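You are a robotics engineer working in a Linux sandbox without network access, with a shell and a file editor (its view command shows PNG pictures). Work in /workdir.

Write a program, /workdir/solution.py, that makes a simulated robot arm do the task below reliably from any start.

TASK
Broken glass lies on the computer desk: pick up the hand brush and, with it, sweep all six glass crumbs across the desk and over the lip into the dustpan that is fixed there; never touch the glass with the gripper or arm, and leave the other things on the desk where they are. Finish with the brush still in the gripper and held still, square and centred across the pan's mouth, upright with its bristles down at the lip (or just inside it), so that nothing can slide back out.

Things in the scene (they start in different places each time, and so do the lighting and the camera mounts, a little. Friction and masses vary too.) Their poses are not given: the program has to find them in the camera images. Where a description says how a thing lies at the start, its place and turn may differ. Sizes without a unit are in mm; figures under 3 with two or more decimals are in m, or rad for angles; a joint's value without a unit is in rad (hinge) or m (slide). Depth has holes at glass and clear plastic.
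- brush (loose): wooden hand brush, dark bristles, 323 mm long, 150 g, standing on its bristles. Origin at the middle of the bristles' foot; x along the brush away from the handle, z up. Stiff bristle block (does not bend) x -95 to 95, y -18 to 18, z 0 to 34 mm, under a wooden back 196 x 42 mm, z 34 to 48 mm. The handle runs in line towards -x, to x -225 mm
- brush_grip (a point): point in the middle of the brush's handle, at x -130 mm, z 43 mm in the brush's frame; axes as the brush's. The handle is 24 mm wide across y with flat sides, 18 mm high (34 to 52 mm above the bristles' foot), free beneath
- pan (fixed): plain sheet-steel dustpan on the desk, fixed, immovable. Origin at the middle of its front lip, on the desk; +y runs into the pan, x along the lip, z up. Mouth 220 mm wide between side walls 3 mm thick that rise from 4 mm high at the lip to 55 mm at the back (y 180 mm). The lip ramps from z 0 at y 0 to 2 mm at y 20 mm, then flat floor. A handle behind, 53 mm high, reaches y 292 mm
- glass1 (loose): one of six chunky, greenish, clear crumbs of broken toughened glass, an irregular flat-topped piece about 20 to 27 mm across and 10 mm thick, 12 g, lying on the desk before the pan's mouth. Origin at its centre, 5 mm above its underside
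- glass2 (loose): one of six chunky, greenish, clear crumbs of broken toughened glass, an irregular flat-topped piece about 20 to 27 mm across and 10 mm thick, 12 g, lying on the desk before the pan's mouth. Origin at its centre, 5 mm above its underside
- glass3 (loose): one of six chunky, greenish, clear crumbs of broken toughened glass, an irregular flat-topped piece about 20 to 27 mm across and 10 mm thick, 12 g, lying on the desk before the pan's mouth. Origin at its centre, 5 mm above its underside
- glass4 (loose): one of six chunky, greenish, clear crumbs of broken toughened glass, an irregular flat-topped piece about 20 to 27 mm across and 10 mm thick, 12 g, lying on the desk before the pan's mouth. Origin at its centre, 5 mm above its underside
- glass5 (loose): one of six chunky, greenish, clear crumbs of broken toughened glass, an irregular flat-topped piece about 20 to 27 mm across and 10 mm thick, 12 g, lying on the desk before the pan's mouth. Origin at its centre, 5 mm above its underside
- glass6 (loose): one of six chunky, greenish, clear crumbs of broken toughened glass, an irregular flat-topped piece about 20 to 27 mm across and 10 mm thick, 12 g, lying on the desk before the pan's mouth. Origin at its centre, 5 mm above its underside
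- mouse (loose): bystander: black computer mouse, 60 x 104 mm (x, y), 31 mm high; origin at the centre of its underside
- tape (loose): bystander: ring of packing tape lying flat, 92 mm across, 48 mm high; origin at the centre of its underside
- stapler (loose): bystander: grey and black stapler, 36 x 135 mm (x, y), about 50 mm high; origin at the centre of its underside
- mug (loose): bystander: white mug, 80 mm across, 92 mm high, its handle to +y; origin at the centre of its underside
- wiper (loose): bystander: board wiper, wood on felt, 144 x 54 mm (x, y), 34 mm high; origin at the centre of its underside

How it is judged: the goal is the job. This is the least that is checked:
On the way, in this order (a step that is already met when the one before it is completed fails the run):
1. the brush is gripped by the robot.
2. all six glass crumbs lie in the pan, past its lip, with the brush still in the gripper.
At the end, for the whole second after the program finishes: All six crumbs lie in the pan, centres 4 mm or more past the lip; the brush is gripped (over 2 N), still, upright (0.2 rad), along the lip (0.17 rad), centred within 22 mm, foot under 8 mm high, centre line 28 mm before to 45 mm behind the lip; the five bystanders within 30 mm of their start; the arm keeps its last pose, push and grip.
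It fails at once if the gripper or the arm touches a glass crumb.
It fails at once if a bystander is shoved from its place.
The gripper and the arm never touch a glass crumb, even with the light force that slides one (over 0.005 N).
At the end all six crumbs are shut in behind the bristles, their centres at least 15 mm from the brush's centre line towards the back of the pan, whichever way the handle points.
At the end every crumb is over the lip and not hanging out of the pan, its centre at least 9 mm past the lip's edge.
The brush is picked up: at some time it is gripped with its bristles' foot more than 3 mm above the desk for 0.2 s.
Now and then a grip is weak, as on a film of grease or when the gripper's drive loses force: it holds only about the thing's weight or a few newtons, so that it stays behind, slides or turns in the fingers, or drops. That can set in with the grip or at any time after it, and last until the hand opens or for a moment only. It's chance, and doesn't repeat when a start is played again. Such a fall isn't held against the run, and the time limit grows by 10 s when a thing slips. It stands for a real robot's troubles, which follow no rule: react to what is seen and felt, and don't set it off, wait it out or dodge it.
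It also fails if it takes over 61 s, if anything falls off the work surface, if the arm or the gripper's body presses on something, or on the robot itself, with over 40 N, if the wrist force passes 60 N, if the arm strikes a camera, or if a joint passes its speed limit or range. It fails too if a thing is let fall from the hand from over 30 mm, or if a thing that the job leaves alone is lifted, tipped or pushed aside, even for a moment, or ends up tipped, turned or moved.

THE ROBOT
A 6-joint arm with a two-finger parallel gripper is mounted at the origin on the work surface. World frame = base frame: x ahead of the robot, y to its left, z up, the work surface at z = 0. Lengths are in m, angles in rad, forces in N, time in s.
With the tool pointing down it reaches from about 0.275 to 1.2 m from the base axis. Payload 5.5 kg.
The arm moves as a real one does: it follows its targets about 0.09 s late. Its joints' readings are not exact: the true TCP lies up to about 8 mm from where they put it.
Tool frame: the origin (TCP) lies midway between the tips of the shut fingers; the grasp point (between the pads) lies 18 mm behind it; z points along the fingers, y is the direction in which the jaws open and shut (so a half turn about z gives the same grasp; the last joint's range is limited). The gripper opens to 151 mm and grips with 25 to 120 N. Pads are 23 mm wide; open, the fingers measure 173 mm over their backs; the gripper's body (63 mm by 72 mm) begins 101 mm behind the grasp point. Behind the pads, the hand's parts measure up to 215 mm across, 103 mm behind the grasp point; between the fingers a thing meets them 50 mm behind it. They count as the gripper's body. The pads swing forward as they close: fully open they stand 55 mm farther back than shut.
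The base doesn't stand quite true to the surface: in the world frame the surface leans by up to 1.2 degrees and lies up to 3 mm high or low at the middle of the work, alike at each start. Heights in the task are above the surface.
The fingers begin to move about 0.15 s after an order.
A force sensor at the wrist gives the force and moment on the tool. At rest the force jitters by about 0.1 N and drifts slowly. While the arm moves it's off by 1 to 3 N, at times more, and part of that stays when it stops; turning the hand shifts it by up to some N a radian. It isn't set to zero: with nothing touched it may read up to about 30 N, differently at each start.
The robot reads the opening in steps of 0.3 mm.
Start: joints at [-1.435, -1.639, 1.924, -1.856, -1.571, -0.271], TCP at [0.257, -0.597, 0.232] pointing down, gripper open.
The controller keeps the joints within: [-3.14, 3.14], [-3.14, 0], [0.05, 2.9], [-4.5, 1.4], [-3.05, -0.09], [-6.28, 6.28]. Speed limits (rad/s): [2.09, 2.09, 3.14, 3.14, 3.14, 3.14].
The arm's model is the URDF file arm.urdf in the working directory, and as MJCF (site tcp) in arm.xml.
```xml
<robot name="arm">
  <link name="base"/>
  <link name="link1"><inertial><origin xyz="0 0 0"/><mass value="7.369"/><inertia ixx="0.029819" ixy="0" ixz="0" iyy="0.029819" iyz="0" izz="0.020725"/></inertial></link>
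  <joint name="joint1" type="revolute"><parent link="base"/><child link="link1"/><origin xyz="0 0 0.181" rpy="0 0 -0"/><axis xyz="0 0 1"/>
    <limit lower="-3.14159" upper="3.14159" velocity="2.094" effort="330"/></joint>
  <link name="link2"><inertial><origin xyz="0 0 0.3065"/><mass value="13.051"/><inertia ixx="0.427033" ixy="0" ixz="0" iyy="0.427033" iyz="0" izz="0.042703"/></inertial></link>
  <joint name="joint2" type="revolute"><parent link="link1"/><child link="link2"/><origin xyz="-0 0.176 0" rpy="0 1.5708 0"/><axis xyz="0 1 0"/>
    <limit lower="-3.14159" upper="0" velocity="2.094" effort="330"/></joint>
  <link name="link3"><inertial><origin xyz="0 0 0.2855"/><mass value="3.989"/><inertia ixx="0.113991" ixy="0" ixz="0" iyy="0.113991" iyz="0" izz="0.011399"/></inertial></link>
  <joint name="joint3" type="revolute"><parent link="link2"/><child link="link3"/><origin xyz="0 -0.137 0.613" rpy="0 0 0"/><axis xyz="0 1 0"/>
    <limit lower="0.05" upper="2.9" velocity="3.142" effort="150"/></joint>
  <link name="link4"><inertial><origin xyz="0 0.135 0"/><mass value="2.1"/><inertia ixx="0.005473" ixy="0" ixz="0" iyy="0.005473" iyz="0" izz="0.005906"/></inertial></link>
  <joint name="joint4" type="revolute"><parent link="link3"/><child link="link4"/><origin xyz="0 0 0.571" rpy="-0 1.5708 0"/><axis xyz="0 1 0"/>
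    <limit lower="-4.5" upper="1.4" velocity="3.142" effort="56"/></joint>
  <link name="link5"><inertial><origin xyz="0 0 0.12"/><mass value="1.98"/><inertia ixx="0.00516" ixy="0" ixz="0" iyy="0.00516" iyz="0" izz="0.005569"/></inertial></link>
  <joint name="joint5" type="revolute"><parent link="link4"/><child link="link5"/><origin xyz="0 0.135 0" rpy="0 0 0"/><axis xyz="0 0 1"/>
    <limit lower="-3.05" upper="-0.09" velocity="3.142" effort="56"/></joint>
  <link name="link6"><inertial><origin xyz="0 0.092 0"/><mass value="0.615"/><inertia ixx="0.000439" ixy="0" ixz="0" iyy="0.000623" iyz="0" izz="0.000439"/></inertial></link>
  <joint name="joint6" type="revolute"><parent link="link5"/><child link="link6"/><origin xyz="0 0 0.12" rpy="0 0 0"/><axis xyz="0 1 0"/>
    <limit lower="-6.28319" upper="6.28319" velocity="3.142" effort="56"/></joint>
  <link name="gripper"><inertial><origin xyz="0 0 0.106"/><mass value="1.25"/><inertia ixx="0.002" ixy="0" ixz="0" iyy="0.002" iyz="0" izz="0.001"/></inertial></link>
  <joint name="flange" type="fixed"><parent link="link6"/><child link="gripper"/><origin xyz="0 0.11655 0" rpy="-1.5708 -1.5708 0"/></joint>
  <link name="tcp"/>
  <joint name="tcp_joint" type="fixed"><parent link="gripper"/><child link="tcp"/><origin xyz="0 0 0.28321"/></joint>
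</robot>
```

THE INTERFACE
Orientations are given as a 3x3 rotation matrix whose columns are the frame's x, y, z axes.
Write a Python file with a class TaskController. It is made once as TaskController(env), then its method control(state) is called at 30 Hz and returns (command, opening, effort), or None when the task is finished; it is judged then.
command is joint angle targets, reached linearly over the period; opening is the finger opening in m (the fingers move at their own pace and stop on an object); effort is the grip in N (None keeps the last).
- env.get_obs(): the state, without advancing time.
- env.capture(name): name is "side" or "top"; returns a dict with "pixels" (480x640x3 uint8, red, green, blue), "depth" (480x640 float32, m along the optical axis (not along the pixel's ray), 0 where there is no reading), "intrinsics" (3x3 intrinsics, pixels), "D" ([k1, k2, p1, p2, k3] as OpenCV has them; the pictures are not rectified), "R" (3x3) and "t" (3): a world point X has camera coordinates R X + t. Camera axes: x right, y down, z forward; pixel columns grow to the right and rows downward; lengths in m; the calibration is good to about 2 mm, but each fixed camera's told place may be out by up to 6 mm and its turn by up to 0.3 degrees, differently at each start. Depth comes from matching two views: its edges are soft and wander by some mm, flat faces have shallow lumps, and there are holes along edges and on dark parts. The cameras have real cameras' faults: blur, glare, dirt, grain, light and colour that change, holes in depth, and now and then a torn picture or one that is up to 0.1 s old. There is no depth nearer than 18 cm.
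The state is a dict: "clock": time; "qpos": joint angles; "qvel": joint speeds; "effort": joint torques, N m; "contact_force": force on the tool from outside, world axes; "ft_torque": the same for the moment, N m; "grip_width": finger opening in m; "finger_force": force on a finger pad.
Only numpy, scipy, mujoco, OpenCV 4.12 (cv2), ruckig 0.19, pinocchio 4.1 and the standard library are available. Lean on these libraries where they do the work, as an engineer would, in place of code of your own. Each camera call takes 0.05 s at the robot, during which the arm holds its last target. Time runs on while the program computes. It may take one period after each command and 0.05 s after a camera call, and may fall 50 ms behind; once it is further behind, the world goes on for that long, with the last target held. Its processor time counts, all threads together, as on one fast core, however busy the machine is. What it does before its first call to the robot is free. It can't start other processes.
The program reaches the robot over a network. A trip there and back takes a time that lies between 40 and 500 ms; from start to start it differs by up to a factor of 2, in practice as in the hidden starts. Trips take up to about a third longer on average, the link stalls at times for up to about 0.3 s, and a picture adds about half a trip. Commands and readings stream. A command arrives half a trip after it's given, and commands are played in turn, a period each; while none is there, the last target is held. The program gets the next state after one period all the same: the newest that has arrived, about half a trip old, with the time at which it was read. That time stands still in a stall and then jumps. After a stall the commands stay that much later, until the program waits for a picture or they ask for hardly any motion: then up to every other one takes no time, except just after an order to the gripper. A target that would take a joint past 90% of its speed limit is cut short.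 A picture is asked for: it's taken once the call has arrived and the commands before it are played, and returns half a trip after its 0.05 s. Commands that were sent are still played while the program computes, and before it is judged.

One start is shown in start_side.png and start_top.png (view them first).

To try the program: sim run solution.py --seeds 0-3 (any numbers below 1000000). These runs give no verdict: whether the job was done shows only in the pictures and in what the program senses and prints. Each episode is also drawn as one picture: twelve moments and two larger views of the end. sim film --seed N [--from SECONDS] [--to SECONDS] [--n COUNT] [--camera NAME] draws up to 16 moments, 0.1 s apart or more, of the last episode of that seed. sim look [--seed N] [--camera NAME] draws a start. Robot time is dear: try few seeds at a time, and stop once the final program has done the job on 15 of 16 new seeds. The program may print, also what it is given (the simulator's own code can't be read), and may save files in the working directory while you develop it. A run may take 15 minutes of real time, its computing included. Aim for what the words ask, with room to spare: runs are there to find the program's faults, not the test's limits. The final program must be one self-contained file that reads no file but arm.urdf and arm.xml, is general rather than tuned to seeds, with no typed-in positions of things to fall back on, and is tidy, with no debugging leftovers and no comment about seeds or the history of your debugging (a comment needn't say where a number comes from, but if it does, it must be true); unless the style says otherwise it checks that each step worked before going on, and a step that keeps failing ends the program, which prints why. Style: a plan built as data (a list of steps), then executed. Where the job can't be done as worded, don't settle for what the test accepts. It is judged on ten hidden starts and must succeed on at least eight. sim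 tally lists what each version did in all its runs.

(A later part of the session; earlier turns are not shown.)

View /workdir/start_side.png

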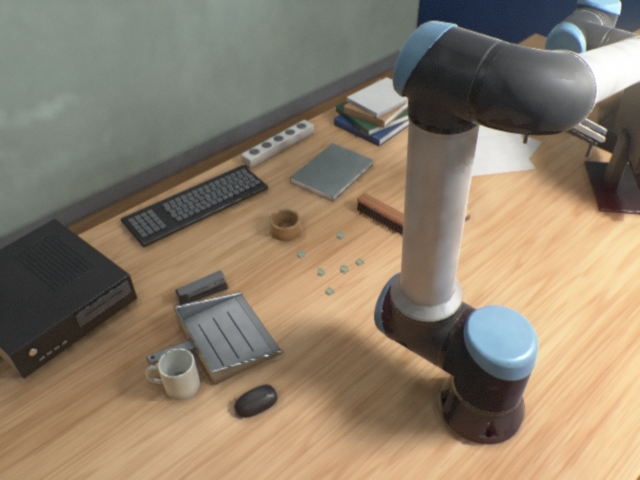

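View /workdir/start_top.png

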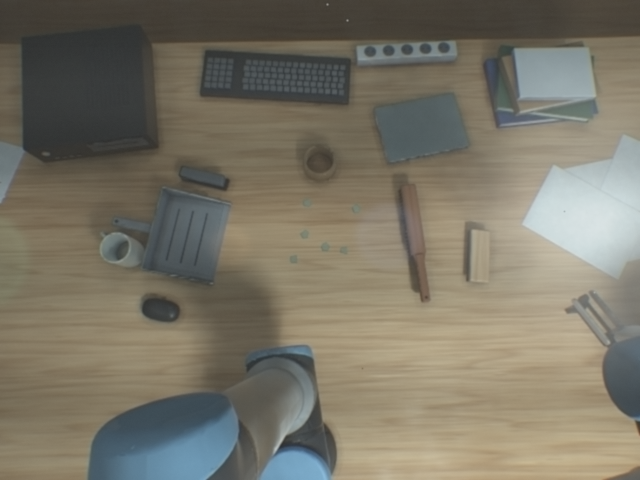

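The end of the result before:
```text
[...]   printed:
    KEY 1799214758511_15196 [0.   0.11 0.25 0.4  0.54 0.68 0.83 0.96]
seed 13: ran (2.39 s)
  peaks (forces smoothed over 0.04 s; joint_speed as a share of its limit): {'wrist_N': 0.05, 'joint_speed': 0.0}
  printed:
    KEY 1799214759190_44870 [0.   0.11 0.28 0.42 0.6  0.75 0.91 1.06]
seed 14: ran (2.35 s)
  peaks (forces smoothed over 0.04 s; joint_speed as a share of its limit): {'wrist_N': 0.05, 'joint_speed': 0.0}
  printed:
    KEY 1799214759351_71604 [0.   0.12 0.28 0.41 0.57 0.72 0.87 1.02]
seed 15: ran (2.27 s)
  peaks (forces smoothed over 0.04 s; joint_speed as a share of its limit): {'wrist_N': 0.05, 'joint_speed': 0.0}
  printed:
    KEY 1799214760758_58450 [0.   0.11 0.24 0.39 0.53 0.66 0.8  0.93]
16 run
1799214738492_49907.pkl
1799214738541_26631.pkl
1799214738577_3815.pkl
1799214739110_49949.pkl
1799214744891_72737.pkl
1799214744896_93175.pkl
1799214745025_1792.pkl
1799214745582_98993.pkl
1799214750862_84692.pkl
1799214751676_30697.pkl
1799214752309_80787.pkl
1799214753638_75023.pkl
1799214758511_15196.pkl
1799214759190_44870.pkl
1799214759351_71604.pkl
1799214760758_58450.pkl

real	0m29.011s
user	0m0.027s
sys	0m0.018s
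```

```bash
cd /workdir; i=0; for k in $(grep KEY grab.log | awk '{print $2}'); do mv data/$k.pkl data/s$i.pkl; i=$((i+1)); done; ls data
cat > v1.py <<'E'
import pickle,cv2,numpy as np
np.set_printoptions(precision=4,suppress=True,linewidth=150)
def cloud(f,d):
    u,v=np.meshgrid(np.arange(640.),np.arange(480.))
    r=cv2.undistortPoints(np.stack([u,v],-1).reshape(-1,1,2),np.array(f['intrinsics']),np.array(f['D'])).reshape(480,640,2)
    P=np.dstack([r,np.ones((480,640))])*d[...,None]
    return (P-f['t'])@f['R']
rows=[]
for s in range(16):
    st,F=pickle.load(open(f'data/s{s}.pkl','rb'))
    if s==0: print(st)
    row=[]
    for n in('top','side'):
        fs=[f for k,f in F if k==n];f=fs[0]
        if s<2: print(f['intrinsics'],f['D'],f['R'],-f['R'].T@f['t'])
        D=np.array([g['depth'] for g in fs]);d=D.sum(0)/np.maximum((D>0).sum(0),1)
        P=cloud(f,d);m=(d>0)&(P[...,0]>.25)&(P[...,0]<.85)&(abs(P[...,1])<.55)&(abs(P[...,2])<.03)
        Q=P[m];A=np.c_[Q[:,0]-.55,Q[:,1],np.ones(len(Q))];w=np.ones(len(Q),bool)
        for th in(.01,.005,.004,.004):
            c=np.linalg.lstsq(A[w],Q[w,2],rcond=None)[0];w=abs(A@c-Q[:,2])<th
        print(s,n,c,(A@c-Q[:,2])[w].std().round(4),np.median(D.std(0)[m]))
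        h=P[...,2]-(c[0]*(P[...,0]-.55)+c[1]*P[...,1]+c[2])
        im=cv2.applyColorMap(np.clip((h+.01)/.07*255,0,255).astype('u1'),cv2.COLORMAP_TURBO);im[d==0]=0
        rgb=np.mean([g['pixels'] for g in fs],0).astype('u1')[...,::-1]
        sl=np.s_[120:350,80:530] if n=='top' else np.s_[170:400,80:530]
        row+=[rgb[sl],im[sl]]
    rows.append(np.hstack(row))
cv2.imwrite('m.png',np.vstack([rows[i] for i in (0,2,9,10,11,12)]))
E
python v1.py
```

View /workdir/m.png

```text
s0.pkl
s1.pkl
s10.pkl
s11.pkl
s12.pkl
s13.pkl
s14.pkl
s15.pkl
s2.pkl
s3.pkl
s4.pkl
s5.pkl
s6.pkl
s7.pkl
s8.pkl
s9.pkl
{'clock': 0.0, 'qpos': array([-1.435 , -1.6387,  1.9243, -1.8563, -1.5708, -0.2711]), 'qvel': array([ 0.0013, -0.0005, -0.0022, -0.0013, -0.0015, -0.0001]), 'effort': array([  0.4043, -40.7093, -47.1943,  -4.5739,   0.0099,   0.0131]), 'contact_force': array([ 2.7407,  5.1261, -8.5771]), 'ft_torque': array([ 0.1673, -0.0106,  0.0476]), 'finger_force': 0.0, 'grip_width': 0.150788}
[[439.7733   0.     319.5   ]
 [  0.     439.7733 239.5   ]
 [  0.       0.       1.    ]] [-0.05  0.06  0.    0.    0.  ] [[-0.0254 -0.9997  0.006 ]
 [-0.9778  0.0236 -0.2081]
 [ 0.2079 -0.0112 -0.9781]] [ 0.3146 -0.0509  1.1755]
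0 top [-0.0011 -0.0064  0.0028] 0.0018 0.0020964912
[[605.0667   0.     336.3   ]
 [  0.     605.0667 253.7667]
 [  0.       0.       1.    ]] [-0.0024  0.      0.      0.      0.    ] [[-0.6775 -0.7352  0.0192]
 [-0.5209  0.4613 -0.7182]
 [ 0.5192 -0.4966 -0.6955]] [-0.2984  0.7507  1.1894]
0 side [-0.0022 -0.0058 -0.0117] 0.0021 0.0032060947
[[439.7733   0.     319.5   ]
 [  0.     439.7733 239.5   ]
 [  0.       0.       1.    ]] [-0.05  0.06  0.    0.    0.  ] [[-0.04   -0.9992 -0.0014]
 [-0.9757  0.0393 -0.2158]
 [ 0.2157 -0.0073 -0.9764]] [ 0.2971 -0.0402  1.1965]
1 top [-0.0025 -0.0025 -0.0111] 0.0019 0.0022235084
[[605.0667   0.     336.3   ]
 [  0.     605.0667 253.7667]
 [  0.       0.       1.    ]] [-0.0024  0.      0.      0.      0.    ] [[-0.7001 -0.714  -0.0088]
 [-0.4944  0.4936 -0.7155]
 [ 0.5152 -0.4966 -0.6986]] [-0.2988  0.7652  1.2037]
1 side [-0.0032 -0.0076 -0.0005] 0.0022 0.003224175
2 top [ 0.0021 -0.0076  0.0043] 0.0019 0.0021550036
2 side [ 0.0041 -0.0067  0.0022] 0.0021 0.003265795
3 top [-0.0015 -0.0119  0.0039] 0.0019 0.0021676004
3 side [-0.0029 -0.0151  0.0034] 0.0021 0.0031985007
4 top [-0.003  -0.0085 -0.0057] 0.0019 0.0022108073
4 side [-0.0013 -0.0063 -0.0044] 0.0021 0.0031163604
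5 top [-0.001  -0.0063 -0.0005] 0.0019 0.0021466156
5 side [ 0.007  -0.0022  0.0035] 0.0021 0.0032134363
6 top [-0.0002 -0.012  -0.0051] 0.0018 0.0021534571
6 side [ 0.0039 -0.0085  0.0015] 0.0021 0.0032177118
7 top [ 0.0028 -0.009   0.0006] 0.0018 0.0021166676
7 side [ 0.0008 -0.0079 -0.0014] 0.0021 0.0032503207
8 top [-0.0005 -0.0078  0.0054] 0.0018 0.0021048398
8 side [-0.0039 -0.0112  0.0056] 0.0021 0.0032223456
9 top [ 0.0005 -0.0084 -0.0037] 0.0019 0.0021703849
9 side [-0.0032 -0.0048 -0.0106] 0.0021 0.0033293837
10 top [-0.0012 -0.0043  0.0035] 0.0019 0.0021539214
10 side [-0.0005 -0.0063  0.0005] 0.0021 0.003169268
11 top [-0.0044 -0.009   0.0035] 0.0019 0.0021879585
11 side [-0.0016 -0.0079  0.0025] 0.0021 0.0031335684
12 top [ 0.0005 -0.0045 -0.001 ] 0.0019 0.002144777
12 side [-0.0005 -0.0088 -0.0034] 0.0021 0.003344262
13 top [ 0.0011 -0.0076  0.0017] 0.0019 0.0021593668
13 side [-0.0031 -0.01    0.0013] 0.0021 0.00324777
14 top [ 0.0003 -0.0101  0.0042] 0.0018 0.0021223752
14 side [ 0.0012 -0.0103 -0.0027] 0.0021 0.003135321
15 top [-0.005  -0.0055 -0.0029] 0.0019 0.0021996943
15 side [-0.0029 -0.0076 -0.0102] 0.0021 0.0033171831
```

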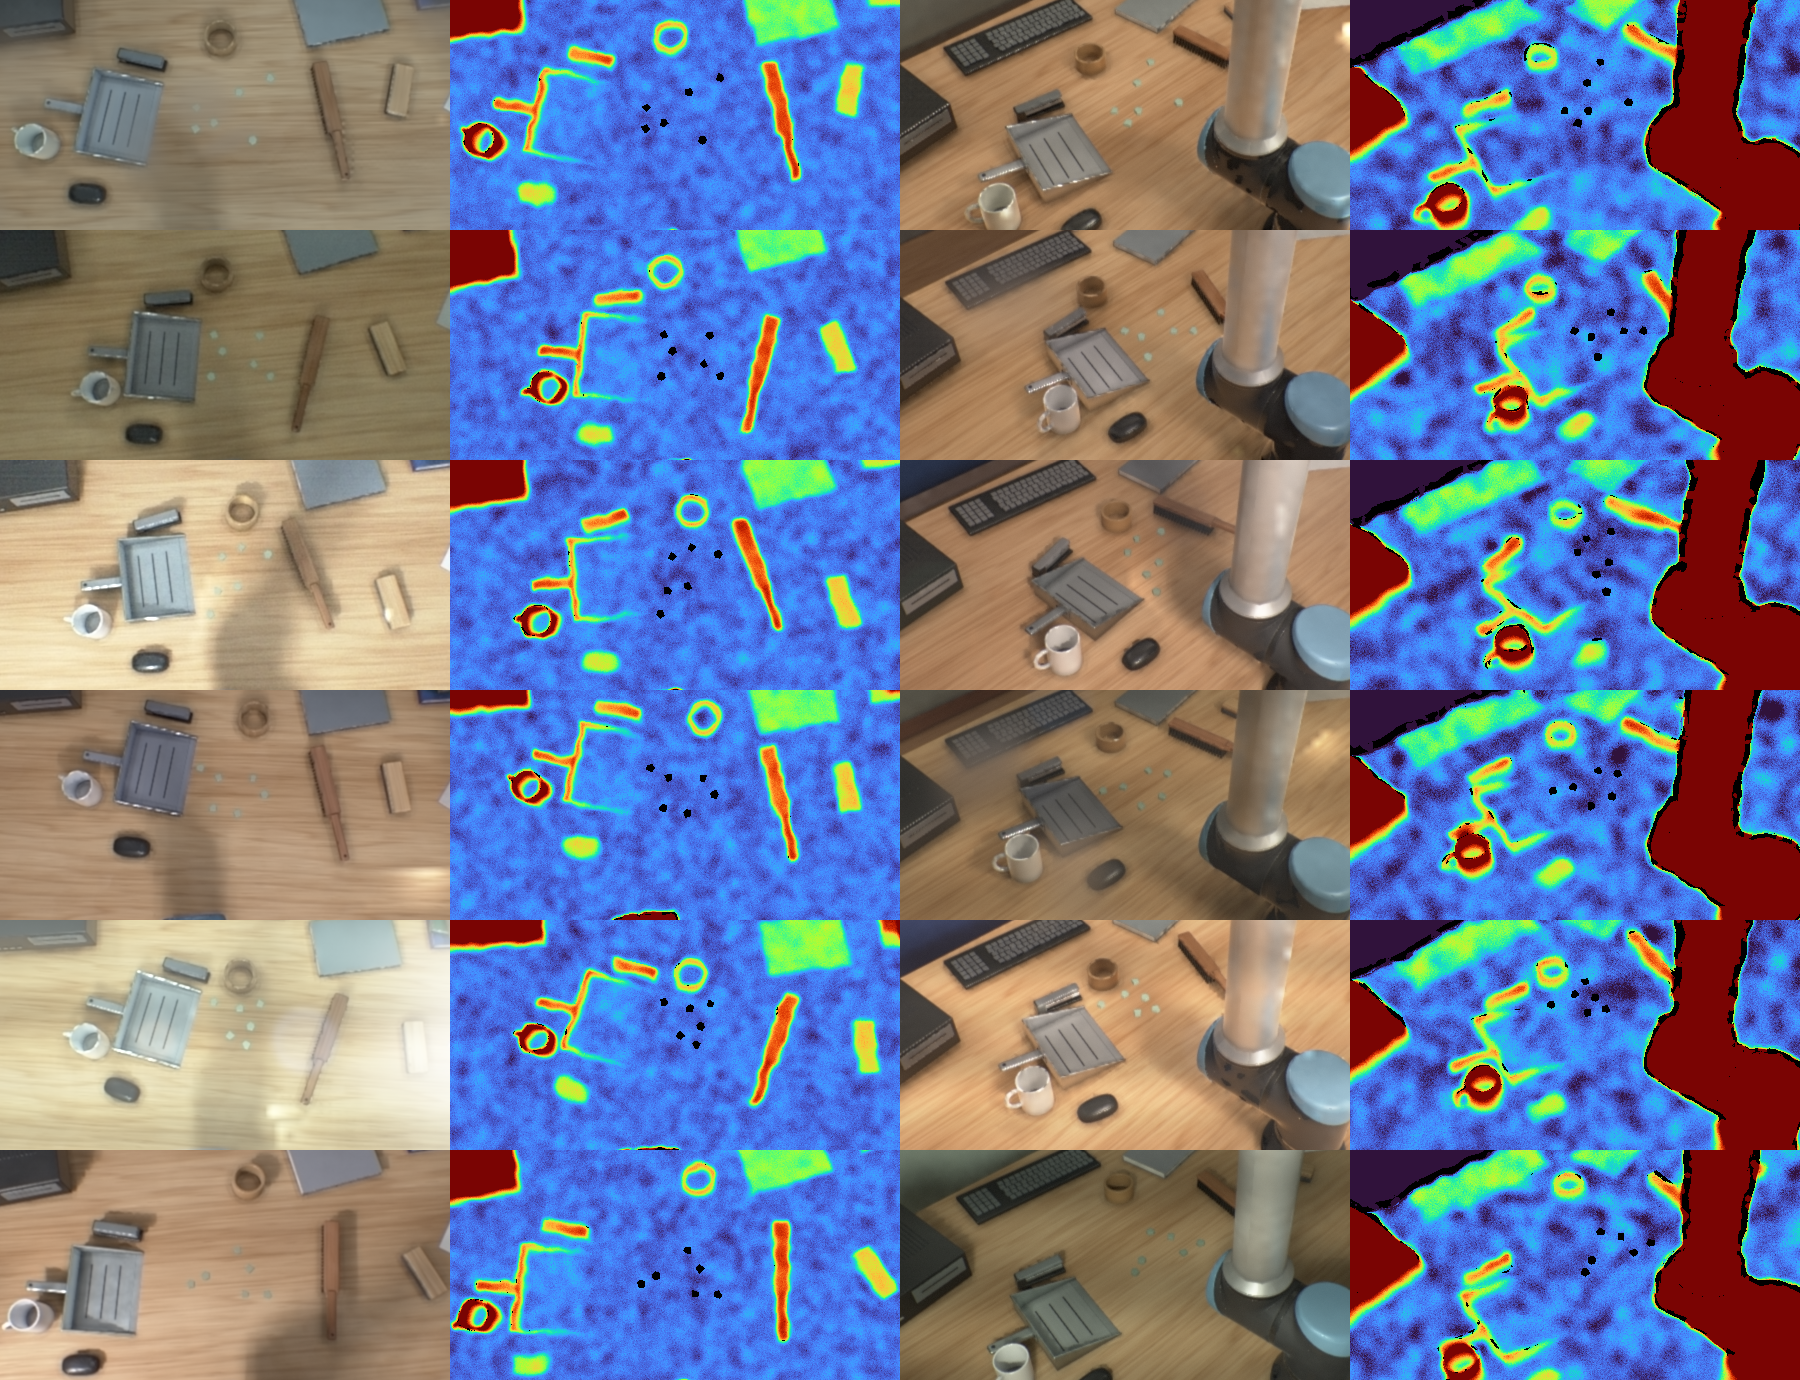

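```bash
cd /workdir; cat > p_head.py <<'E'
"""Sweep six glass crumbs into a fixed dustpan with a hand brush.

The job is the list PLAN at the end of the file.  Each step is a generator that
yields one robot command per period and checks its own result.

Poses are given in the desk frame: the base frame, tilted so that the desk is
z = 0.  A flat pose is (x, y, yaw); a brush pose is (x, y, z, yaw).
"""
import cv2
import mujoco
import numpy as np
from ruckig import InputParameter, Ruckig, Trajectory
from scipy import ndimage, optimize
from scipy.spatial import cKDTree
from scipy.spatial.transform import Rotation

cv2.setNumThreads(1)

PERIOD = 1 / 30
CRUMBS = 6
CRUMB_RADIUS = 0.012
CRUMB_HEIGHT = 0.010
BLOCK_HALF = np.array([0.095, 0.018])       # bristle block, half length and width
GRIP_POINT = np.array([-0.130, 0.0, 0.043])
MOUTH_HALF = 0.110
PAN_DEPTH = 0.180
RAMP_LENGTH, RAMP_HEIGHT = 0.020, 0.002


class StepFailed(Exception):
    """A step's check did not pass."""


class Slipped(StepFailed):
    """The brush has moved in the fingers, or the grip has gone weak."""


# ---------------------------------------------------------------- geometry

def wrap(angle):
    return (angle + np.pi) % (2 * np.pi) - np.pi


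def rot(axis, angle):
    return Rotation.from_euler(axis, angle).as_matrix()


def place(pose, points):
    """Points of the flat frame `pose`, in the frame that `pose` is given in."""
    out = np.array(points, float)
    c, s = np.cos(pose[2]), np.sin(pose[2])
    out[..., :2] = out[..., :2] @ np.array([[c, s], [-s, c]]) + pose[:2]
    return out


def relative(pose, points):
    """The inverse of place."""
    out = np.array(points, float)
    c, s = np.cos(pose[2]), np.sin(pose[2])
    out[..., :2] = (out[..., :2] - pose[:2]) @ np.array([[c, -s], [s, c]])
    return out


def lean(slope):
    """The rotation that lays z = 0 onto a plane with the slope (dz/dx, dz/dy)."""
    return Rotation.from_rotvec([slope[1], -slope[0], 0]).as_matrix()


def brush_relief(x, y):
    """Height of the standing brush, and where that height is to be compared."""
    back = (abs(x) < 0.098) & (abs(y) < 0.021)
    handle = (x > -0.225) & (x <= -0.098) & (abs(y) < 0.012)
    return 0.048 * back + 0.052 * handle, (x > -0.25) & (x < 0.12) & (abs(y) < 0.045)


def pan_relief(x, y):
    """Height of the pan, and where that height is to be compared."""
    inside = (abs(x) < 0.116) & (y > 0) & (y < 0.186)
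    wall = inside & ((abs(x) > 0.107) | (y > 0.177))
    handle = (abs(x) < 0.012) & (y >= 0.186) & (y < 0.292)
    height = np.select([wall, handle, inside], [0.004 + 0.051 * y / PAN_DEPTH, 0.053, RAMP_HEIGHT])
    return height, (y > -0.02) & (y < np.where(abs(x) < 0.03, 0.30, 0.20)) & (abs(x) < 0.128)


def mirrored(edges, axis):
    edges = np.array(edges, float)
    other = edges.copy()
    other[..., axis] *= -1
    return np.concatenate([edges, other])


BRUSH_EDGES = mirrored([[(-0.092, 0.021, 0.048), (0.092, 0.021, 0.048)],
                        [(-0.215, 0.012, 0.052), (-0.105, 0.012, 0.052)],
                        [(0.098, 0.0, 0.048), (0.098, 0.017, 0.048)]], 1)
PAN_EDGES = mirrored([[(0.0, 0.0, 0.0), (0.105, 0.0, 0.0)],
                      [(0.113, 0.005, 0.005), (0.113, 0.175, 0.054)],
                      [(0.02, 0.183, 0.055), (0.108, 0.183, 0.055)]], 0)


# -------------------------------------------------------------- perception

class Grid:
    """A map of the part of the desk that lies ahead of the robot."""
    CELL = 0.004
    CORNER = np.array([0.15, -0.75])
    SHAPE = (225, 375)

    @classmethod
    def index(cls, points):
        ij = np.rint((points[..., :2] - cls.CORNER) / cls.CELL).astype(int)
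        return (np.clip(ij[..., 0], 0, cls.SHAPE[0] - 1), np.clip(ij[..., 1], 0, cls.SHAPE[1] - 1))

    @classmethod
    def points(cls):
        return np.moveaxis(np.indices(cls.SHAPE), 0, -1) * cls.CELL + cls.CORNER

    @classmethod
    def covers(cls, points):
        ij = (points[..., :2] - cls.CORNER) / cls.CELL
        return np.all((ij > 0) & (ij < np.array(cls.SHAPE) - 1), axis=-1)


class Camera:
    """A fixed camera and its latest view, with its pose corrected to the desk frame."""

    def __init__(self, env, name):
        self.env, self.name = env, name
        self.rays = None

    def look(self, count):
        """Merge several pictures, so that grain and a torn picture drop out."""
        frames = [self.env.capture(self.name) for _ in range(count)]
        depths = np.sort([f["depth"] for f in frames], axis=0)
        self.depth = depths[count // 2]
        self.holes = self.depth == 0
        self.pixels = np.mean([f["pixels"] for f in frames], axis=0, dtype=np.float32)
        if self.rays is None:
            self.calibrate(frames[0])
        self.cloud = (self.origin + self.rays * self.depth[..., None]).astype(np.float32)

    def calibrate(self, frame):
        self.K, self.D = np.array(frame["intrinsics"], float), np.array(frame["D"], float)
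        self.R = np.array(frame["R"], float)
        self.origin = -self.R.T @ np.array(frame["t"], float)
        rows, cols = self.depth.shape
        uv = np.moveaxis(np.indices((rows, cols), np.float32)[::-1], 0, -1).reshape(-1, 1, 2)
        flat = cv2.undistortPoints(np.ascontiguousarray(uv), self.K, self.D).reshape(rows, cols, 2)
        rays = np.dstack([flat, np.ones((rows, cols))])
        points = self.origin + (rays * self.depth[..., None])[::3, ::3].reshape(-1, 3) @ self.R
        points = points[Grid.covers(points) & (abs(points[:, 2]) < 0.04)]
        if len(points) < 500:
            raise StepFailed(f"the {self.name} camera does not see the desk")
        middle = np.median(points, axis=0)
        points = points - middle
        basis, plane = np.c_[points[:, :2], np.ones(len(points))], np.zeros(3)
        for band in (0.012, 0.007, 0.005, 0.005):
            near = abs(basis @ plane - points[:, 2]) < band
            plane = np.linalg.lstsq(basis[near], points[near, 2], rcond=None)[0]
        self.slope, self.middle = plane[:2], middle + [0, 0, plane[2]]
        self.R = self.R @ lean(self.slope)
        self.origin = (self.origin - self.middle) @ lean(self.slope) + self.middle * [1, 1, 0]
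        self.rays = (rays @ self.R).astype(np.float32)

    def project(self, points):
        local = (points - self.origin) @ self.R.T
        return cv2.projectPoints(local, np.zeros(3), np.zeros(3), self.K, self.D)[0][:, 0]

    def on_level(self, rays, height):
        return self.origin + rays * (height - self.origin[2]) / rays[..., 2:]

    def relief(self):
        """Height map on the Grid; the robot and what is hidden count as desk."""
        points = self.cloud[~self.holes]
        points = points[Grid.covers(points) & (points[:, 2] < 0.15)]
        height = np.zeros(Grid.SHAPE, np.float32)
        np.maximum.at(height, Grid.index(points), points[:, 2])
        return height

    def glass(self):
        """Patches of glass: holes in depth with the desk around them, as (points, area)."""
        solid = cv2.morphologyEx(self.holes.astype(np.uint8), cv2.MORPH_OPEN, np.ones((3, 3), np.uint8))
        _, labels, stats, _ = cv2.connectedComponentsWithStats(solid, connectivity=4)
        patches = []
        for label, (left, top, width, height, size) in enumerate(stats):
            if label == 0 or not 15 <= size <= 700:
                continue
            box = np.s_[max(top - 3, 0):top + height + 3, max(left - 3, 0):left + width + 3]
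            blob = labels[box] == label
            rim = self.cloud[box][ndimage.binary_dilation(blob, iterations=2) & ~self.holes[box]]
            points = self.on_level(self.rays[box][blob], 0.6 * CRUMB_HEIGHT)
            if len(rim) and np.mean(abs(rim[:, 2]) < 0.012) > 0.4 and rim[:, 2].max() < 0.07 \
                    and Grid.covers(points).all():
                depth = (points.mean(0) - self.origin) @ self.R[2]
                patches.append((points[:, :2], size * depth ** 3 / (self.K[0, 0] * self.K[1, 1] * self.origin[2])))
        return patches

    def edge_strength(self, points, directions):
        """Colour contrast across model edges, sampled at points of the desk frame."""
        uv = self.project(np.vstack([points, points + 0.002 * directions]))
        along = uv[len(points):] - uv[:len(points)]
        across = along[:, ::-1] * [1, -1] / np.linalg.norm(along, axis=1, keepdims=True)
        where = np.vstack([uv[:len(points)] + across, uv[:len(points)] - across])
        colour = np.log(8 + np.stack([ndimage.map_coordinates(self.pixels[..., c], where.T[::-1], order=1,
                                                              mode="nearest") for c in range(3)], 1))
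        step = colour[:len(points)] - colour[len(points):]
        return np.linalg.norm(step - 0.85 * step.mean(1, keepdims=True), axis=1)


def match_relief(height, relief, size):
    """The flat pose at which a thing's relief fits the height map best, and the misfit."""
    height = cv2.GaussianBlur(np.minimum(height, 0.07), (0, 0), 1.5)[::2, ::2]
    half = 2 * int(size / Grid.CELL / 2)
    height = cv2.copyMakeBorder(height, *[half // 2] * 4, cv2.BORDER_CONSTANT)
    cells = (np.moveaxis(np.indices((2 * half + 1,) * 2), 0, -1) - half) * Grid.CELL
    best = (np.inf, None)
    for yaw in np.radians(np.arange(-180, 180, 5)):
        model, mask = relief(*np.moveaxis(relative((0, 0, yaw), cells), -1, 0))
        mask = mask[::2, ::2].astype(np.float32)
        model = cv2.GaussianBlur(model.astype(np.float32), (0, 0), 1.5)[::2, ::2] * mask
        misfit = 1 + (cv2.matchTemplate(height ** 2, mask, cv2.TM_CCORR)
                      - 2 * cv2.matchTemplate(height, model, cv2.TM_CCORR)) / np.sum(model ** 2)
        cell = np.unravel_index(misfit.argmin(), misfit.shape)
        if misfit[cell] < best[0]:
            best = (misfit[cell], np.r_[Grid.CORNER + 2 * Grid.CELL * np.array(cell), yaw])
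    return best[1], best[0]


def polish(cost, pose, step):
    simplex = pose + np.vstack([np.zeros(3), np.diag([step, step, 7 * step])])
    return optimize.minimize(cost, pose, method="Nelder-Mead",
                             options=dict(initial_simplex=simplex, xatol=3e-4, fatol=1, maxfev=120)).x


def fit_relief(height, relief, pose):
    """Refine a flat pose on the height map."""
    smooth = cv2.GaussianBlur(np.minimum(height, 0.055), (0, 0), 1.0)
    cells = np.moveaxis(np.mgrid[-0.3:0.3:0.003, -0.3:0.3:0.003], 0, -1) + 0.0015
    model, _ = relief(cells[..., 0], cells[..., 1])
    cells, model = cells[model > 0.005], model[model > 0.005]

    def cost(p):
        return -model @ ndimage.map_coordinates(smooth, ((place(p, cells) - Grid.CORNER) / Grid.CELL).T, order=1)
    return polish(cost, pose, 0.004)


def fit_edges(camera, edges, pose):
    """Refine a flat pose on the colour picture, whose edges are truer than those of depth."""
    points, directions = [], []
    for a, b in edges:
        length = np.linalg.norm(b - a)
        count = max(int(length / 0.005), 8)
        points.append(np.linspace(a, b, count))
        directions.append(np.tile((b - a) / length, (count, 1)))
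    points, directions = np.vstack(points), np.vstack(directions)

    def cost(p):
        return -np.sqrt(camera.edge_strength(place(p, points), place((0, 0, p[2]), directions))).mean()
    return polish(cost, pose, 0.002)

E
cat > v2.py <<'E'
import pickle,time,sys
from p_head import *
np.set_printoptions(precision=1,suppress=True,linewidth=170)
class Env:
    def __init__(s,F): s.F=F;s.i=0
    def capture(s,n):
        fs=[f for k,f in s.F if k==n];s.i+=1;return fs[s.i%len(fs)]
def draw(cam,items,c,r=70,k=3):
    u=cam.project(np.array([[*c,0.02]]))[0].astype(int)
    im=cv2.resize(cam.pixels[u[1]-r:u[1]+r,u[0]-r:u[0]+r,::-1].astype('u1'),None,fx=k,fy=k,interpolation=cv2.INTER_CUBIC)
    for E,p in items:
        for a,b in E:
            for q in cam.project(place(p,np.linspace(a,b,7))): cv2.circle(im,tuple(np.rint((q-u+r+.5)*k-.5).astype(int)),1,(0,0,255),-1)
    return im
if __name__=='__main__':
  ims=[];maps=[];sc=[]
  for s in range(16):
    st,F=pickle.load(open(f'data/s{s}.pkl','rb'));e=Env(F)
    t0=time.process_time()
    top,side=Camera(e,'top'),Camera(e,'side');top.look(3);side.look(3);t1=time.process_time()
    g=top.glass();g2=side.glass()
    c=np.array([p.mean(0) for p,a in g]);c2=np.array([p.mean(0) for p,a in g2])
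    d,i=cKDTree(c).query(c2);sh=(c[i]-c2)[d<.03];side.origin[:2]+=sh.mean(0)
    H=top.relief();b0,mb=match_relief(H,brush_relief,.26);p0,mp=match_relief(H,pan_relief,.31)
    b1=fit_relief(H,brush_relief,b0);p1=fit_relief(H,pan_relief,p0)
    b=fit_edges(top,BRUSH_EDGES,b1);p=fit_edges(top,PAN_EDGES,p1);ps=fit_edges(side,PAN_EDGES,p)
    print(s,len(g),len(g2),sh.mean(0)*1e3,sh.std(0)*1e3,'%.2f %.2f'%(mb,mp),'b',(b-b1)*1e3,'p',(p-p1)*1e3,(ps-p)*1e3,'t %.2f %.2f'%(t1-t0,time.process_time()-t1))
    print('    ',np.array([a for _,a in g])*1e6,np.array([a for _,a in g2])*1e6,np.sort(relative(p,c)[:,0])*1e3,p*1e3)
    ims+=[draw(top,[(PAN_EDGES,p)],place(p,[0,.1])),draw(side,[(PAN_EDGES,ps)],place(p,[0,.1])),draw(top,[(BRUSH_EDGES,b)],place(b,[-.06,0]))]
    G=np.moveaxis(np.mgrid[.3:-.3:-.002,.25:-.7:-.002],0,-1);m=cv2.applyColorMap(np.clip(H[Grid.index(place(p,G))]*4000,0,255).astype('u1'),cv2.COLORMAP_TURBO)
    for x,y in relative(p,c): cv2.circle(m,(int((.25-y)/.002),int((.3-x)/.002)),6,(255,255,255),-1)
    for x in(-.095,.095): cv2.line(m,(125,int((.3-x)/.002)),(470,int((.3-x)/.002)),(0,255,0))
    maps.append(m);sc.append((H,b,p,c))
  cv2.imwrite('m.png',np.hstack([np.vstack(ims[3*i:3*i+3]) for i in(0,2,9,11)]))
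  cv2.imwrite('m2.png',np.vstack([np.hstack(maps[i:i+4]) for i in(0,4,8,12)]));pickle.dump(sc,open('data/scenes.pkl','wb'))
E
OMP_NUM_THREADS=1 python v2.py
```

View /workdir/m.png

View /workdir/m2.png

```text
0 6 9 [5.3 1.7] [0.5 0.4] 0.06 0.18 b [0.5 2.1 4.9] p [-0.4  0.5 -9. ] [-1.6  0.5 -8.8] t 0.16 0.24
     [342.4 389.6 259.  342.7 325.  377.8] [261.6 492.4 397.5 516.7 567.4 557.7 442.3 533.5 530.9] [ -1.4   2.7  27.   60.5 123.  179.4] [ 560.4  166.5 -196.5]
1 7 6 [2.8 9.4] [0.8 1.1] 0.07 0.15 b [-3.3  3.3  2. ] p [-2.   0.9 -1.4] [ 3.3 -3.3  3.7] t 0.12 0.24
     [361.7 318.9 225.4 361.  349.  299.9 386.6] [568.  553.  556.2 439.  517.3 447.8] [-106.6  -73.2  -43.    -8.3   66.4   74.3  128.8] [559.8 219.2 166.2]
2 6 7 [-2.6 -7.9] [0.5 0.6] 0.04 0.11 b [ 0.1  3.7 -0.7] p [ 2.3 -0.7 -0. ] [ 0.3 -0.4  1.9] t 0.12 0.24
     [319.7 351.8 366.9 245.2 406.2 346.5] [236.8 576.3 503.1 472.  448.7 541.5 550.1] [-44.9 -33.1  -3.2  27.8  72.2  79.5] [ 552.2   54.  -174. ]
3 6 6 [-1.  -0.7] [0.6 0.5] 0.06 0.17 b [-3.   2.7 -7.7] p [ 2.4 -1.1  2. ] [ -2.7   0.9 -24.7] t 0.12 0.23
     [385.9 382.3 349.6 298.4 343.8 417.5] [497.7 557.4 539.5 526.3 439.4 564.5] [ 26.4  58.   63.9  95.4  97.4 114.6] [518.8 158.   24.9]
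4 6 6 [-1.6 -5.2] [0.6 0.8] 0.03 0.11 b [-0.9  0.3 14.7] p [ 1.8 -1.6  9.3] [ -4.2  -0.2 -18.3] t 0.11 0.23
     [325.1 348.1 375.5 368.3 379.4 343.8] [454.2 563.2 523.1 504.9 527.8 473.4] [-40.5 -29.6 -26.   55.1  88.7 118.6] [ 566.7  152.1 -172.4]
5 6 6 [ 0.6 -5.9] [0.5 0.5] 0.08 0.19 b [-4.   4.2  3.1] p [ -1.6  -1.6 -17.5] [ -5.1   1.6 -11.7] t 0.11 0.24
     [382.3 369.7 348.8 339.1 394.8 318.4] [526.1 548.4 514.2 433.3 489.3 523.7] [-99.7 -97.  -67.8 -12.2  14.8  38.9] [ 661.   226.5 -100. ]
6 6 10 [-4.7 -1.9] [0.9 0.5] 0.07 0.17 b [ 0.7  1.2 -8.6] p [ -0.1   1.4 -13.8] [ 2.1 -3.1 -2.7] t 0.11 0.23
     [443.2 380.2 374.9 336.4 312.1 340.9] [1059.2  415.   595.   536.8  495.7  496.6  459.2  525.6  204.8  167.5] [-135.2  -81.2  -64.7  -22.4   -0.9   39. ] [638.3 150.7 -56.8]
7 6 8 [-5.1 -5.9] [0.5 1.1] 0.05 0.14 b [ 0.3  2.7 -5.9] p [ -1.5  -2.  -13.4] [ 1.   0.3 -5.5] t 0.11 0.24
     [337.6 373.1 386.5 424.3 351.2 347.5] [723.3 596.9 493.3 482.2 605.9 538.4 480.9 143.2] [-109.7 -108.8  -45.1    3.7   26.9   35. ] [ 647.8  226.3 -110.4]
8 6 6 [7.2 2. ] [0.5 0.5] 0.06 0.12 b [-2.1  4.4 -3.4] p [ 1.3 -1.8 -1.6] [-1.4 -0.5 -3.3] t 0.11 0.23
     [324.7 373.1 371.5 406.7 363.9 314.1] [566.7 514.5 501.6 473.3 553.8 433.5] [-70.8 -68.4 -14.   30.6  82.  104.9] [542.3 142.9 111.2]
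9 6 7 [ 6.5 -7.7] [0.7 0.8] 0.04 0.12 b [1.  4.1 0.5] p [ 3.7  1.3 10.4] [-2.3 -1.5 -5.3] t 0.11 0.23
     [317.1 437.4 329.5 330.4 359.8 362.7] [595.4 440.7 511.5 531.1 540.7 563.1 260.5] [-125.   -63.7  -59.9   18.5   31.4   49.3] [601.4  82.2 106.8]
10 6 7 [  4.3 -12.9] [0.4 0.5] 0.08 0.14 b [-2.3  3.4  7.8] p [1.9 1.2 0.8] [ -2.9  -0.4 -11.5] t 0.12 0.23
     [387.2 343.6 312.4 409.  385.  352.8] [497.2 526.8 489.9 511.5 220.3 532.7 488. ] [-85.2 -82.  -19.9   6.3  20.4  24.2] [ 635.2   74.1 -146. ]
11 6 6 [-12.6  -3.1] [0.5 0.6] 0.07 0.13 b [-1.1  3.5 -2.6] p [ 0.3 -1.7 -1. ] [ -1.4   0.9 -12. ] t 0.11 0.23
     [383.6 316.  404.6 394.1 325.3 344.3] [491.1 507.5 567.9 527.5 505.4 528.2] [ -8.4   6.1  46.   88.3  88.4 116.4] [ 582.6   96.2 -189.7]
12 6 8 [-5.5 -1.4] [0.8 1.2] 0.06 0.18 b [1.2 3.6 1. ] p [  1.1  -0.  -10.3] [-2.4  0.8 -2.1] t 0.11 0.24
     [347.5 354.  418.9 384.  289.8 349. ] [1926.   554.   482.9  533.6  467.1  575.5  514.9  562.1] [ 11.4  13.3  30.7  55.5  82.1 132.6] [ 520.4  218.1 -137.5]
13 7 7 [12.1 -1.2] [0.6 0.4] 0.07 0.16 b [-0.   1.5  9.3] p [2.9 1.4 3. ] [-1.8 -2.9 -1.7] t 0.11 0.24
     [178.5 364.7 440.1 318.9 351.8 359.1 289.4] [625.5 480.3 539.9 547.6 538.6 454.7 181. ] [-20.6 -10.2  32.5  81.   97.3 111.4 225.3] [ 562.4  160.6 -100.4]
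14 6 6 [-9.   5.8] [0.5 0.2] 0.06 0.13 b [2.6 3.6 6.5] p [-0.5  2.1 -3.2] [ -3.6   0.  -14.1] t 0.11 0.24
     [359.2 334.4 366.2 406.  267.9 338.2] [496.4 554.3 444.2 539.1 575.9 552.3] [-188.6 -108.1  -93.6  -49.3  -24.8   -2.5] [659.2  66.2 148.3]
15 6 11 [0.3 4.8] [0.3 0.5] 0.04 0.17 b [ 1.4  3.1 -2.3] p [ 2.5 -0.2  5.6] [ -2.2   1.  -22. ] t 0.11 0.23
     [356.  395.2 278.  326.1 386.2 362.4] [272.4 405.  571.  504.4 508.2 556.6 423.8 521.4 132.8 312.9 188. ] [-32.7 -15.1  13.7  17.9  67.6  86.1] [ 565.8  144.9 -187.5]
```

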